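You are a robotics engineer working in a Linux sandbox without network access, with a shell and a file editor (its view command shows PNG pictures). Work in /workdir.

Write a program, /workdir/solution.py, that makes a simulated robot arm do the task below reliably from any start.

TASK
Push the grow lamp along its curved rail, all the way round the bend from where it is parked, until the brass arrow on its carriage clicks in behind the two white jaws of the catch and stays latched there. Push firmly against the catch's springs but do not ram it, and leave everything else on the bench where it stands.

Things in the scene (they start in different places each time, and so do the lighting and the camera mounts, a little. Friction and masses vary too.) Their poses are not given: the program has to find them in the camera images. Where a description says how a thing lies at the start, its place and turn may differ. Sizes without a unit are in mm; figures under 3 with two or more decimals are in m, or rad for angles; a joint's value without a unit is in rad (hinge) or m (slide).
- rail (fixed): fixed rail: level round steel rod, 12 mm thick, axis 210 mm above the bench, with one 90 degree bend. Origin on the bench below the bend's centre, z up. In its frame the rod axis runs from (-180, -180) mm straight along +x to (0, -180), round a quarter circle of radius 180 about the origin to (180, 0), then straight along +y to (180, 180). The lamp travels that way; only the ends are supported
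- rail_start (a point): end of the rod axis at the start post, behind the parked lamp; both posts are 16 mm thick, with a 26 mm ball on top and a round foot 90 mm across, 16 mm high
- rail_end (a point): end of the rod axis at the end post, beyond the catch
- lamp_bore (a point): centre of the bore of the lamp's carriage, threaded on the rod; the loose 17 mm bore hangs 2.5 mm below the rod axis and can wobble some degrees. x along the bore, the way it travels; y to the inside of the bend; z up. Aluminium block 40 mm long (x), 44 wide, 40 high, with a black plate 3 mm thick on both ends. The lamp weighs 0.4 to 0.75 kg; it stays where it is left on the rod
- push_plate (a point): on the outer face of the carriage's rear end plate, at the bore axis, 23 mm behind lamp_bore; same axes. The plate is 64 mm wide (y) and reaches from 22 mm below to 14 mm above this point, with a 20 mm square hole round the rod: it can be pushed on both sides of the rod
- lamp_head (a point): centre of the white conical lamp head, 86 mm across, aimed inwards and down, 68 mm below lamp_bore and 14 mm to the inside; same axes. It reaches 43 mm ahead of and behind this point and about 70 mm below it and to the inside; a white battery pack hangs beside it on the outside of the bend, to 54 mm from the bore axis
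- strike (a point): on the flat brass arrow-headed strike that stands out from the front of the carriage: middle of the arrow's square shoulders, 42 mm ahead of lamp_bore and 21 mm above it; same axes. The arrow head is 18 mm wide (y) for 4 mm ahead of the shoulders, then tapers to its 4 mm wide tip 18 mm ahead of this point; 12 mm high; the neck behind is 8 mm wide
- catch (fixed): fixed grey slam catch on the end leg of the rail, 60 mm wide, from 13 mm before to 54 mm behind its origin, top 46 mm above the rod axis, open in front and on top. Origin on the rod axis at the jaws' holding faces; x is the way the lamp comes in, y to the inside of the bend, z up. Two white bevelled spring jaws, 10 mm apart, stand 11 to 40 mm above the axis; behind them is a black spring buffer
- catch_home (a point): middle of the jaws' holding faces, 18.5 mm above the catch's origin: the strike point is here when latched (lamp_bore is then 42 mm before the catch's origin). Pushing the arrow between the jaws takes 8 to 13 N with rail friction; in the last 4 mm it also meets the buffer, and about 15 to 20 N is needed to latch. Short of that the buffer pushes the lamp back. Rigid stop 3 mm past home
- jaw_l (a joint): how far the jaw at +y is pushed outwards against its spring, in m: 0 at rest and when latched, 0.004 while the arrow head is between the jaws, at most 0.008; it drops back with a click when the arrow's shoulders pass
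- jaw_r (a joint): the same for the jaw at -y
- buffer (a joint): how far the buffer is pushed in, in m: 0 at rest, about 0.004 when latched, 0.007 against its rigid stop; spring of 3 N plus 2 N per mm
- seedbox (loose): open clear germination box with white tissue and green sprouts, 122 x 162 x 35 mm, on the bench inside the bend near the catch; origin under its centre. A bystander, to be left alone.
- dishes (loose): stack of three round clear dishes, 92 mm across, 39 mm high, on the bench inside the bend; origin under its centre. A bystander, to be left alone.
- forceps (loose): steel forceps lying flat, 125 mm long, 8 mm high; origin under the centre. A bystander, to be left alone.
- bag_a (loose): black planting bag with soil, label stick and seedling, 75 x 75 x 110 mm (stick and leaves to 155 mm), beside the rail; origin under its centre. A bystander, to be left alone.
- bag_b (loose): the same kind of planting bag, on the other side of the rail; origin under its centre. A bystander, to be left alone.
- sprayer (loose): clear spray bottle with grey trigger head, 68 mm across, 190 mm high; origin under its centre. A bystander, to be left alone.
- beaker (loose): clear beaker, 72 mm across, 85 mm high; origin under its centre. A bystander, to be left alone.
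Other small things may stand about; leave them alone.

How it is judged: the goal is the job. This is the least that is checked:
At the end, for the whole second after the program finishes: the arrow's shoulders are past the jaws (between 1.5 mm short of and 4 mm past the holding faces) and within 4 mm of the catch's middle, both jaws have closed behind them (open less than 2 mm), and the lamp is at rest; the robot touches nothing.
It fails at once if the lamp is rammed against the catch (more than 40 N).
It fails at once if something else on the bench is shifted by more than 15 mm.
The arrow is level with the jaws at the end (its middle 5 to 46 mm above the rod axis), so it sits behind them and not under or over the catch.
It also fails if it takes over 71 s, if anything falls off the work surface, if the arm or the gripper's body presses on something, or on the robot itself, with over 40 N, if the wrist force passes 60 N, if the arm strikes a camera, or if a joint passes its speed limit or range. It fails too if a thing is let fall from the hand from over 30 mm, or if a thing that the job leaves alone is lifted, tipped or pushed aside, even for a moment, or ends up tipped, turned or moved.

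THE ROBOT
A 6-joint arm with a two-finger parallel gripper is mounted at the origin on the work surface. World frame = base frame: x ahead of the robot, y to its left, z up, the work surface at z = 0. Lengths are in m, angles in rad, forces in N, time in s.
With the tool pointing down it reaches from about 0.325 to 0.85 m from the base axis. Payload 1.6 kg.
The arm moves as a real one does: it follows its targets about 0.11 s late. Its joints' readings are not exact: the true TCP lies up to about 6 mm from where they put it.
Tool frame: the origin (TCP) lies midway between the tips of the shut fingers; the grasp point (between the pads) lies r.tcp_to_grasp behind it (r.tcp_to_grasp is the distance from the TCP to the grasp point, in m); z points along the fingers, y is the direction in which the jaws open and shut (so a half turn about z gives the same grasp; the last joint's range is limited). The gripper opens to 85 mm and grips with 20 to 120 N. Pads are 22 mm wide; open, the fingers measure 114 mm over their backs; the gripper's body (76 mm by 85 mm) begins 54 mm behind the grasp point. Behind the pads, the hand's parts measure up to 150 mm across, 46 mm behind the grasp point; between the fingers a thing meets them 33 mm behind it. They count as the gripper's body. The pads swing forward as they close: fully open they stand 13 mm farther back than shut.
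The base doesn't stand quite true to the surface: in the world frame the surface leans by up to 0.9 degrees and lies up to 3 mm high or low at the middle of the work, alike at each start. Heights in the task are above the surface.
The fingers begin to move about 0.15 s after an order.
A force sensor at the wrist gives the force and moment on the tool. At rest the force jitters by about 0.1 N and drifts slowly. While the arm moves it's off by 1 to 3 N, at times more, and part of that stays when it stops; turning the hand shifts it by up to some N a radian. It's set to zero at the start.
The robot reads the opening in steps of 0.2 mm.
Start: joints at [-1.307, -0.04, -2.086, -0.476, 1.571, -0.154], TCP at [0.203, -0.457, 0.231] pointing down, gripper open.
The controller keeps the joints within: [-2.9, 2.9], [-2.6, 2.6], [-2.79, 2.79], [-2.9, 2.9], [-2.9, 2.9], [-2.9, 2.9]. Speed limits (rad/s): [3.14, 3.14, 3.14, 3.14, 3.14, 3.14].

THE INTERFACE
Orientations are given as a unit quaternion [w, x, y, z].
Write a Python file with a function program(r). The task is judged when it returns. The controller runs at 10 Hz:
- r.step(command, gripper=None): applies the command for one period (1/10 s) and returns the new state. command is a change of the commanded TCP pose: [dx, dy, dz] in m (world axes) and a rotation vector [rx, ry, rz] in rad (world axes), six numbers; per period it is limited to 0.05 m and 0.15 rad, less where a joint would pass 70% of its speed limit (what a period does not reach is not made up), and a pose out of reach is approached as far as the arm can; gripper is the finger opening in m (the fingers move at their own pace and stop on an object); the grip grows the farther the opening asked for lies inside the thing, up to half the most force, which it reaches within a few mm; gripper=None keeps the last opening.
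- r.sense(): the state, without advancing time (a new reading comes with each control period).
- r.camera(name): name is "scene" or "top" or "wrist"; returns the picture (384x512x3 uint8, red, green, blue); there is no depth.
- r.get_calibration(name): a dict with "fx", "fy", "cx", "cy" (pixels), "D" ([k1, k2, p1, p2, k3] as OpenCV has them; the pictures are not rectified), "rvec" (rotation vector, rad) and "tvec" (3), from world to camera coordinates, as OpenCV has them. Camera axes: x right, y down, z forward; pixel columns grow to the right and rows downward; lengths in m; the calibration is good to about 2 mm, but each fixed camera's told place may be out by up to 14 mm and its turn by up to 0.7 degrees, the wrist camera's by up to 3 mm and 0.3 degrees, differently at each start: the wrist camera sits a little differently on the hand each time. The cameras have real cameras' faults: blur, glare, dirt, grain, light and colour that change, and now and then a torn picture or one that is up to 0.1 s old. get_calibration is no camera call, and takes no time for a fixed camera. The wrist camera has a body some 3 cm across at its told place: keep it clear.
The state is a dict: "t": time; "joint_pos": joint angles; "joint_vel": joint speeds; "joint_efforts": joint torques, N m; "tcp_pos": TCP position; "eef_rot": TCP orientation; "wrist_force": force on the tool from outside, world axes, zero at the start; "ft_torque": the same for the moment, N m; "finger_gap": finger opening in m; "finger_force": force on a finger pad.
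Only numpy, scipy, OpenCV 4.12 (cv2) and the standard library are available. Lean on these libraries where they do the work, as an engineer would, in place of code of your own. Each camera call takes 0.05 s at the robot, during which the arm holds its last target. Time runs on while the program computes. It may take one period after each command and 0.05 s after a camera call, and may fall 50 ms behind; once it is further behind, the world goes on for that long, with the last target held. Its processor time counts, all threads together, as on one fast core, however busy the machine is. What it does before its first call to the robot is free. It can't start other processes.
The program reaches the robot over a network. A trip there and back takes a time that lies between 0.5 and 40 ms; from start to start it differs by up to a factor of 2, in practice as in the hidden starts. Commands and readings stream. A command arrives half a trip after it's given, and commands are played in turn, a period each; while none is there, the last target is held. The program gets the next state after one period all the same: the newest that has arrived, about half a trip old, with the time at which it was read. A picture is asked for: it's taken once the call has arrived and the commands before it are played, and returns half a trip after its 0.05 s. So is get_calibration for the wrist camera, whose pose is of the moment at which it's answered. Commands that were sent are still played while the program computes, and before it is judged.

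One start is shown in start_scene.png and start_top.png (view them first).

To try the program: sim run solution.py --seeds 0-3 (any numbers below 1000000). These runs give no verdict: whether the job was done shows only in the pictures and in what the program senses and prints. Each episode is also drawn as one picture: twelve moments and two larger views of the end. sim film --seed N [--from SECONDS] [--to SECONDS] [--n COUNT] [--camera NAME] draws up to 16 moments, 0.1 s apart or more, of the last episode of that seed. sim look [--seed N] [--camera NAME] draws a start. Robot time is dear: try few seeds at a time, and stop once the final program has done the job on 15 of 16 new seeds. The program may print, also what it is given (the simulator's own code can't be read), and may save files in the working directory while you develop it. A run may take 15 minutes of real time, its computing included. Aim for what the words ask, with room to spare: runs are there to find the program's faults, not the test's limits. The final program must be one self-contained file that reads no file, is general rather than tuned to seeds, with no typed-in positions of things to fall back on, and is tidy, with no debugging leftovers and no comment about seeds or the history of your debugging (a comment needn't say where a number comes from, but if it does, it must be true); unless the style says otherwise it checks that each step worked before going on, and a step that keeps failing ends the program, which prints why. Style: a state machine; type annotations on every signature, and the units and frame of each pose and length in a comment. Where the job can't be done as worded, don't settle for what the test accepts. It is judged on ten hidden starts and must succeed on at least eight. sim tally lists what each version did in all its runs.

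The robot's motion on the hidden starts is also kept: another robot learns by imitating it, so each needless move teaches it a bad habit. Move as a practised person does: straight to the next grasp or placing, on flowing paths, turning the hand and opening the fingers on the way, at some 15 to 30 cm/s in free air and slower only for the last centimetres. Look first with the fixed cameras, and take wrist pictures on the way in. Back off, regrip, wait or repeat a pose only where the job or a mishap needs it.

View /workdir/start_scene.png

View /workdir/start_top.png

```bash
cd /workdir; ls -la; sim --help; python3 -c "import sys,cv2,scipy;print(sys.version,cv2.__version__,scipy.__version__)"; nproc
```

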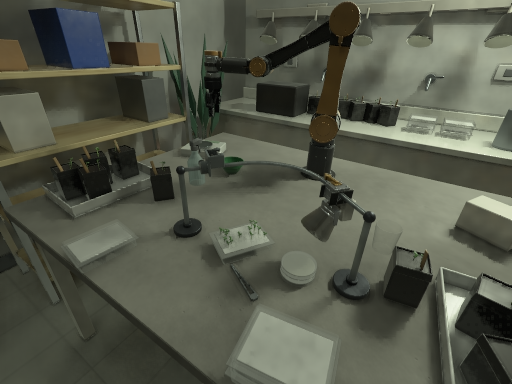

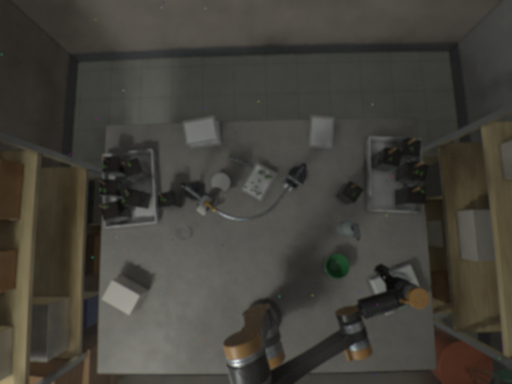

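```text
total 424
drwxr-xr-x  3 agent agent   4096 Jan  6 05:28 .
drwxr-xr-x 23 root  root    4096 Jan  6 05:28 ..
drwxr-xr-x  2 agent agent   4096 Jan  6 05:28 pics
-rw-r--r--  1 agent agent 218120 Jan  1  1970 start_scene.png
-rw-r--r--  1 agent agent 200629 Jan  1  1970 start_top.png
usage: sim [-h] {run,look,film,tally} ...

positional arguments:
  {run,look,film,tally}

options:
  -h, --help            show this help message and exit
3.13.15 (main, Aug  5 2026, 12:25:43) [GCC 15.3.0] 4.12.0 1.16.1
4
```

```bash
cd /workdir; ls pics; for c in run look film tally; do sim $c --help; done; sim tally
```

```text
usage: sim run [-h] [--seeds SEEDS] [--film] program

positional arguments:
  program

options:
  -h, --help     show this help message and exit
  --seeds SEEDS
  --film
usage: sim look [-h] [--seed SEED] [--camera CAMERA]

options:
  -h, --help       show this help message and exit
  --seed SEED
  --camera CAMERA
usage: sim film [-h] [--seed SEED] [--from START] [--to STOP] [--n N]
                [--camera CAMERA]

options:
  -h, --help       show this help message and exit
  --seed SEED
  --from START
  --to STOP
  --n N
  --camera CAMERA
usage: sim tally [-h] [program]

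positional arguments:
  program

options:
  -h, --help  show this help message and exit
no runs yet
```

```bash
cd /workdir; mkdir -p dev data; cat > dev/cap.py <<'E'
import numpy as np, cv2, pickle, time, os, glob
def program(r):
    d={}
    s=r.sense(); d['s']=s
    for n in ['scene','top','wrist']:
        d[n]=[r.camera(n) for _ in range(2)]
        d[n+'_cal']=r.get_calibration(n)
    print(r.sense()); print({k:v for k,v in d.items() if 'cal' in k}); print([a for a in dir(r) if a[0]!='_'], r.tcp_to_grasp)
    k=len(glob.glob('/workdir/data/cap*.pkl'))
    pickle.dump(d,open('/workdir/data/cap%02d_%d.pkl'%(k,os.getpid()),'wb'))
E
time sim run dev/cap.py --seeds 0-7; ls data pics
```

```text
seed 0: ran (1.66 s)
  peaks (forces smoothed over 0.04 s; joint_speed as a share of its limit): {'wrist_N': 0.02, 'joint_speed': 0.0}
  printed:
    {'t': 0.3583, 'joint_pos': array([-1.30563457, -0.03980174, -2.08629932, -0.47343887,  1.57158183,
           -0.1537783 ]), 'joint_vel': array([-0.00109561,  0.00114017,  0.00147598, -0.00052077, -0.00054729,
           -0.00014282]), 'joint_efforts': array([-8.00819541e-02, -1.96000284e+01,  1.97870501e+01, -4.19112631e+00,
            3.22392270e-02, -1.94417809e-02]), 'tcp_pos': array([ 0.20344251, -0.45621361,  0.23084619]), 'eef_rot': array([-1.04685236e-03,  8.38686346e-01, -5.44613421e-01, -5.81328325e-04]), 'wrist_force': array([ 0.00166662, -0.53399149,  0.01222976]), 'ft_torque': array([-0.00516527,  0.00161068, -0.002357  ]), 'finger_force': 0.0, 'finger_gap': 0.085412}
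    {'scene_cal': {'fx': 263.04, 'fy': 263.04, 'cx': 255.5, 'cy': 191.5, 'D': array([-0.0076,  0.0103,  0.    ,  0.    ,  0.    ]), 'rvec': array([ 1.11120928,  2.05178537, -1.20197393]), 'tvec': array([ 0.26766242, -0.07846496,  1.27683117])}, 'top_cal': {'fx': 267.4285714285714, 'fy': 267.4285714285714, 'cx': 257.1, 'cy': 196.29999999999998, 'D': array([-0.0298,  0.    ,  0.    ,  0.    ,  0.    ]), 'rvec': array([ 2.14536124, -2.17463725,  0.11085492]), 'tvec': array([0.00649074, 0.55883314, 1.23448038])}, 'wrist_cal': {'fx': 312.512, 'fy': 312.072, 'cx': 253.62800000000001, 'cy': 191.756, 'D': array([-0.05446,  0.06366,  0.00042,  0.00058, -0.02147]), 'rvec': array([-0.63372364,  2.98188344,  0.44483515]), 'tvec': array([-0.00537206,  0.4383679 ,  0.52426147])}}
    ['MotionError', 'camera', 'get_calibration', 'sense', 'step', 'tcp_to_grasp'] 0.0187
seed 1: ran (1.7 s)
  peaks (forces smoothed over 0.04 s; joint_speed as a share of its limit): {'wrist_N': 0.02, 'joint_speed': 0.0}
  printed:
    {'t': 0.3917, 'joint_pos': array([-1.30567167, -0.03981567, -2.08631094, -0.47342913,  1.57164112,
           -0.15378421]), 'joint_vel': array([-0.00037215,  0.00203331, -0.00044667, -0.00039178, -0.00109094,
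           -0.0009168 ]), 'joint_efforts': array([ -0.09949199, -19.67722848,  19.81102168,  -4.31033083,
            -0.05106306,   0.06268252]), 'tcp_pos': array([ 0.20343661, -0.45621153,  0.23084519]), 'eef_rot': array([-1.07143883e-03,  8.38677819e-01, -5.44626523e-01, -5.64311248e-04]), 'wrist_force': array([-0.0627865 , -0.0467774 , -0.11395662]), 'ft_torque': array([ 0.00321707,  0.0015532 , -0.00404906]), 'finger_force': 0.0, 'finger_gap': 0.085412}
    {'scene_cal': {'fx': 263.04, 'fy': 263.04, 'cx': 255.5, 'cy': 191.5, 'D': array([-0.0076,  0.0103,  0.    ,  0.    ,  0.    ]), 'rvec': array([ 1.13415093,  2.00214905, -1.21234414]), 'tvec': array([ 0.25145744, -0.08775293,  1.26131353])}, 'top_cal': {'fx': 267.4285714285714, 'fy': 267.4285714285714, 'cx': 257.1, 'cy': 196.29999999999998, 'D': array([-0.0298,  0.    ,  0.    ,  0.    ,  0.    ]), 'rvec': array([ 2.12855995, -2.17419286,  0.11129219]), 'tvec': array([0.03340304, 0.54320795, 1.24794078])}, 'wrist_cal': {'fx': 312.512, 'fy': 312.072, 'cx': 253.62800000000001, 'cy': 191.756, 'D': array([-0.05446,  0.06366,  0.00042,  0.00058, -0.02147]), 'rvec': array([-0.63372386,  2.98188408,  0.44483272]), 'tvec': array([-0.00537283,  0.43836964,  0.52425843])}}
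    ['MotionError', 'camera', 'get_calibration', 'sense', 'step', 'tcp_to_grasp'] 0.0187
seed 2: ran (1.71 s)
  peaks (forces smoothed over 0.04 s; joint_speed as a share of its limit): {'wrist_N': 0.02, 'joint_speed': 0.0}
  printed:
    {'t': 0.4, 'joint_pos': array([-1.30565234, -0.03981343, -2.08631444, -0.47337994,  1.57152409,
           -0.1538425 ]), 'joint_vel': array([-0.00074206, -0.00039475, -0.00043434,  0.00151331,  0.00011598,
            0.00178377]), 'joint_efforts': array([-1.71503402e-02, -1.97314078e+01,  1.98407348e+01, -4.29504596e+00,
           -2.28971321e-02,  3.42811659e-02]), 'tcp_pos': array([ 0.20341713, -0.45620253,  0.23083231]), 'eef_rot': array([-1.04614898e-03,  8.38698979e-01, -5.44593921e-01, -6.23770360e-04]), 'wrist_force': array([ 0.18824592, -0.20233075,  0.02662138]), 'ft_torque': array([ 0.00325055, -0.00220243,  0.00586489]), 'finger_force': 0.0, 'finger_gap': 0.085412}
    {'scene_cal': {'fx': 263.04, 'fy': 263.04, 'cx': 255.5, 'cy': 191.5, 'D': array([-0.0076,  0.0103,  0.    ,  0.    ,  0.    ]), 'rvec': array([ 1.12380471,  2.04695749, -1.24461699]), 'tvec': array([ 0.28972954, -0.09575306,  1.28015972])}, 'top_cal': {'fx': 267.4285714285714, 'fy': 267.4285714285714, 'cx': 257.1, 'cy': 196.29999999999998, 'D': array([-0.0298,  0.    ,  0.    ,  0.    ,  0.    ]), 'rvec': array([ 2.17857686, -2.15338057,  0.14335341]), 'tvec': array([-0.00804809,  0.56243095,  1.26245819])}, 'wrist_cal': {'fx': 312.512, 'fy': 312.072, 'cx': 253.62800000000001, 'cy': 191.756, 'D': array([-0.05446,  0.06366,  0.00042,  0.00058, -0.02147]), 'rvec': array([-0.63372415,  2.98188396,  0.44483225]), 'tvec': array([-0.00537831,  0.43837431,  0.52425767])}}
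    ['MotionError', 'camera', 'get_calibration', 'sense', 'step', 'tcp_to_grasp'] 0.0187
seed 3: ran (1.66 s)
  peaks (forces smoothed over 0.04 s; joint_speed as a share of its limit): {'wrist_N': 0.02, 'joint_speed': 0.0}
  printed:
    {'t': 0.3583, 'joint_pos': array([-1.30565496, -0.03979112, -2.08630638, -0.47341163,  1.57153238,
           -0.15378561]), 'joint_vel': array([ 0.00113691, -0.00090128, -0.00026871,  0.00012358,  0.00056457,
            0.00025592]), 'joint_efforts': array([-1.51113642e-01, -1.95762203e+01,  1.98543145e+01, -4.27333520e+00,
            4.45843156e-02, -2.97621333e-03]), 'tcp_pos': array([ 0.20342028, -0.45621206,  0.23083182]), 'eef_rot': array([-1.04340716e-03,  8.38682782e-01, -5.44618881e-01, -6.14536022e-04]), 'wrist_force': array([-0.09655058, -0.22720022, -0.06351299]), 'ft_torque': array([-0.00394904,  0.00256638,  0.0001957 ]), 'finger_force': 0.0, 'finger_gap': 0.085412}
    {'scene_cal': {'fx': 263.04, 'fy': 263.04, 'cx': 255.5, 'cy': 191.5, 'D': array([-0.0076,  0.0103,  0.    ,  0.    ,  0.    ]), 'rvec': array([ 1.13091239,  2.04143044, -1.22835039]), 'tvec': array([ 0.28601726, -0.09725982,  1.27952443])}, 'top_cal': {'fx': 267.4285714285714, 'fy': 267.4285714285714, 'cx': 257.1, 'cy': 196.29999999999998, 'D': array([-0.0298,  0.    ,  0.    ,  0.    ,  0.    ]), 'rvec': array([ 2.19468934, -2.14473576,  0.07694922]), 'tvec': array([0.00805173, 0.53355924, 1.27584198])}, 'wrist_cal': {'fx': 312.512, 'fy': 312.072, 'cx': 253.62800000000001, 'cy': 191.756, 'D': array([-0.05446,  0.06366,  0.00042,  0.00058, -0.02147]), 'rvec': array([-0.63372364,  2.98188344,  0.44483515]), 'tvec': array([-0.00537411,  0.43836977,  0.52425936])}}
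    ['MotionError', 'camera', 'get_calibration', 'sense', 'step', 'tcp_to_grasp'] 0.0187
seed 4: ran (1.67 s)
  peaks (forces smoothed over 0.04 s; joint_speed as a share of its limit): {'wrist_N': 0.02, 'joint_speed': 0.0}
  printed:
    {'t': 0.3667, 'joint_pos': array([-1.30565049, -0.03978282, -2.08633587, -0.47342639,  1.57154615,
           -0.15377661]), 'joint_vel': array([-3.72196924e-04, -2.53461672e-05,  3.80293087e-04, -3.03611945e-04,
            8.60604033e-04, -3.10264860e-04]), 'joint_efforts': array([-1.03359765e-01, -1.96405806e+01,  1.97506066e+01, -4.37250237e+00,
            6.40895652e-03,  4.30185583e-02]), 'tcp_pos': array([ 0.20342317, -0.45620261,  0.23081574]), 'eef_rot': array([-1.05620810e-03,  8.38681528e-01, -5.44620783e-01, -6.18535326e-04]), 'wrist_force': array([-0.20530482, -0.02374914, -0.15808698]), 'ft_torque': array([-0.00903998, -0.0003811 , -0.00646585]), 'finger_force': 0.0, 'finger_gap': 0.085412}
    {'scene_cal': {'fx': 263.04, 'fy': 263.04, 'cx': 255.5, 'cy': 191.5, 'D': array([-0.0076,  0.0103,  0.    ,  0.    ,  0.    ]), 'rvec': array([ 1.12912054,  1.99971558, -1.24522076]), 'tvec': array([ 0.24148334, -0.05443008,  1.29718407])}, 'top_cal': {'fx': 267.4285714285714, 'fy': 267.4285714285714, 'cx': 257.1, 'cy': 196.29999999999998, 'D': array([-0.0298,  0.    ,  0.    ,  0.    ,  0.    ]), 'rvec': array([ 2.14979869, -2.13663557,  0.10288247]), 'tvec': array([0.02260925, 0.55337669, 1.24238161])}, 'wrist_cal': {'fx': 312.512, 'fy': 312.072, 'cx': 253.62800000000001, 'cy': 191.756, 'D': array([-0.05446,  0.06366,  0.00042,  0.00058, -0.02147]), 'rvec': array([-0.63372364,  2.98188344,  0.44483515]), 'tvec': array([-0.00537107,  0.43836742,  0.52425716])}}
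    ['MotionError', 'camera', 'get_calibration', 'sense', 'step', 'tcp_to_grasp'] 0.0187
seed 5: ran (1.71 s)
  peaks (forces smoothed over 0.04 s; joint_speed as a share of its limit): {'wrist_N': 0.02, 'joint_speed': 0.0}
  printed:
    {'t': 0.4, 'joint_pos': array([-1.30566653, -0.0398006 , -2.08628347, -0.47338348,  1.57149315,
           -0.15382285]), 'joint_vel': array([ 0.00045888,  0.00073126,  0.00060038,  0.00091045, -0.00033361,
            0.00031899]), 'joint_efforts': array([-1.11875609e-01, -1.97420533e+01,  1.98674242e+01, -4.42700526e+00,
           -1.25001525e-02,  2.93125106e-02]), 'tcp_pos': array([ 0.20340727, -0.45621917,  0.23084243]), 'eef_rot': array([-1.02738665e-03,  8.38689792e-01, -5.44608102e-01, -6.26008284e-04]), 'wrist_force': array([ 0.09639464, -0.0492278 , -0.03351428]), 'ft_torque': array([-0.00646425, -0.0038233 , -0.00488227]), 'finger_force': 0.0, 'finger_gap': 0.085412}
    {'scene_cal': {'fx': 263.04, 'fy': 263.04, 'cx': 255.5, 'cy': 191.5, 'D': array([-0.0076,  0.0103,  0.    ,  0.    ,  0.    ]), 'rvec': array([ 1.07765791,  2.0448823 , -1.23253732]), 'tvec': array([ 0.30080398, -0.05588893,  1.2708446 ])}, 'top_cal': {'fx': 267.4285714285714, 'fy': 267.4285714285714, 'cx': 257.1, 'cy': 196.29999999999998, 'D': array([-0.0298,  0.    ,  0.    ,  0.    ,  0.    ]), 'rvec': array([ 2.14641366, -2.19225787,  0.12486918]), 'tvec': array([0.01148047, 0.54235461, 1.24204724])}, 'wrist_cal': {'fx': 312.512, 'fy': 312.072, 'cx': 253.62800000000001, 'cy': 191.756, 'D': array([-0.05446,  0.06366,  0.00042,  0.00058, -0.02147]), 'rvec': array([-0.63372415,  2.98188396,  0.44483225]), 'tvec': array([-0.00537808,  0.43837395,  0.52425981])}}
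    ['MotionError', 'camera', 'get_calibration', 'sense', 'step', 'tcp_to_grasp'] 0.0187
seed 6: ran (1.68 s)
  peaks (forces smoothed over 0.04 s; joint_speed as a share of its limit): {'wrist_N': 0.02, 'joint_speed': 0.0}
  printed:
    {'t': 0.3833, 'joint_pos': array([-1.30570652, -0.03982636, -2.08632547, -0.4734216 ,  1.5716065 ,
           -0.15378176]), 'joint_vel': array([-7.70899687e-08, -2.92254470e-04,  5.88123189e-04, -1.45072073e-03,
           -3.77028794e-04, -8.51001147e-04]), 'joint_efforts': array([-1.44264002e-01, -1.95984658e+01,  1.98463626e+01, -4.31926759e+00,
           -5.76711188e-03, -5.19582910e-02]), 'tcp_pos': array([ 0.20341145, -0.45621382,  0.23084155]), 'eef_rot': array([-1.06233806e-03,  8.38667672e-01, -5.44642150e-01, -5.80071811e-04]), 'wrist_force': array([ 0.06465716,  0.0411211 , -0.07949202]), 'ft_torque': array([ 0.00328832, -0.00016223,  0.0016292 ]), 'finger_force': 0.0, 'finger_gap': 0.085412}
    {'scene_cal': {'fx': 263.04, 'fy': 263.04, 'cx': 255.5, 'cy': 191.5, 'D': array([-0.0076,  0.0103,  0.    ,  0.    ,  0.    ]), 'rvec': array([ 1.13248141,  2.040395  , -1.20640776]), 'tvec': array([ 0.26093573, -0.08962645,  1.27728613])}, 'top_cal': {'fx': 267.4285714285714, 'fy': 267.4285714285714, 'cx': 257.1, 'cy': 196.29999999999998, 'D': array([-0.0298,  0.    ,  0.    ,  0.    ,  0.    ]), 'rvec': array([ 2.18222608, -2.15339161,  0.09945828]), 'tvec': array([-0.01141283,  0.55470269,  1.25255554])}, 'wrist_cal': {'fx': 312.512, 'fy': 312.072, 'cx': 253.62800000000001, 'cy': 191.756, 'D': array([-0.05446,  0.06366,  0.00042,  0.00058, -0.02147]), 'rvec': array([-0.63372363,  2.98188436,  0.44483351]), 'tvec': array([-0.00537274,  0.43836949,  0.5242584 ])}}
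    ['MotionError', 'camera', 'get_calibration', 'sense', 'step', 'tcp_to_grasp'] 0.0187
seed 7: ran (1.68 s)
  peaks (forces smoothed over 0.04 s; joint_speed as a share of its limit): {'wrist_N': 0.02, 'joint_speed': 0.0}
  printed:
    {'t': 0.3833, 'joint_pos': array([-1.30559433, -0.03977241, -2.08627043, -0.47344687,  1.57153823,
           -0.15374947]), 'joint_vel': array([ 4.68213989e-05,  4.19827251e-05,  1.41434145e-03, -7.87207583e-04,
            2.05114389e-04, -1.89013085e-03]), 'joint_efforts': array([ -0.12583644, -19.57726287,  19.83275327,  -4.24211648,
             0.09962087,  -0.02337431]), 'tcp_pos': array([ 0.20345477, -0.4562199 ,  0.23084801]), 'eef_rot': array([-1.02806385e-03,  8.38689477e-01, -5.44608623e-01, -5.93075458e-04]), 'wrist_force': array([-0.03096367,  0.03309812,  0.08916912]), 'ft_torque': array([0.0019132 , 0.00481274, 0.00109439]), 'finger_force': 0.0, 'finger_gap': 0.085412}
    {'scene_cal': {'fx': 263.04, 'fy': 263.04, 'cx': 255.5, 'cy': 191.5, 'D': array([-0.0076,  0.0103,  0.    ,  0.    ,  0.    ]), 'rvec': array([ 1.13063097,  2.01550617, -1.25659373]), 'tvec': array([ 0.27604051, -0.07386707,  1.24654239])}, 'top_cal': {'fx': 267.4285714285714, 'fy': 267.4285714285714, 'cx': 257.1, 'cy': 196.29999999999998, 'D': array([-0.0298,  0.    ,  0.    ,  0.    ,  0.    ]), 'rvec': array([ 2.17334092, -2.10724064,  0.11386004]), 'tvec': array([0.0076394 , 0.55399089, 1.22667197])}, 'wrist_cal': {'fx': 312.512, 'fy': 312.072, 'cx': 253.62800000000001, 'cy': 191.756, 'D': array([-0.05446,  0.06366,  0.00042,  0.00058, -0.02147]), 'rvec': array([-0.63372367,  2.98188374,  0.44483454]), 'tvec': array([-0.00537129,  0.43836811,  0.52425335])}}
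    ['MotionError', 'camera', 'get_calibration', 'sense', 'step', 'tcp_to_grasp'] 0.0187
8 run
data:
cap00_903.pkl
cap01_902.pkl
cap02_905.pkl
cap03_904.pkl
cap04_2260.pkl
cap05_2257.pkl
cap06_2263.pkl
cap07_2266.pkl

pics:

real	0m11.264s
user	0m0.013s
sys	0m0.013s
```

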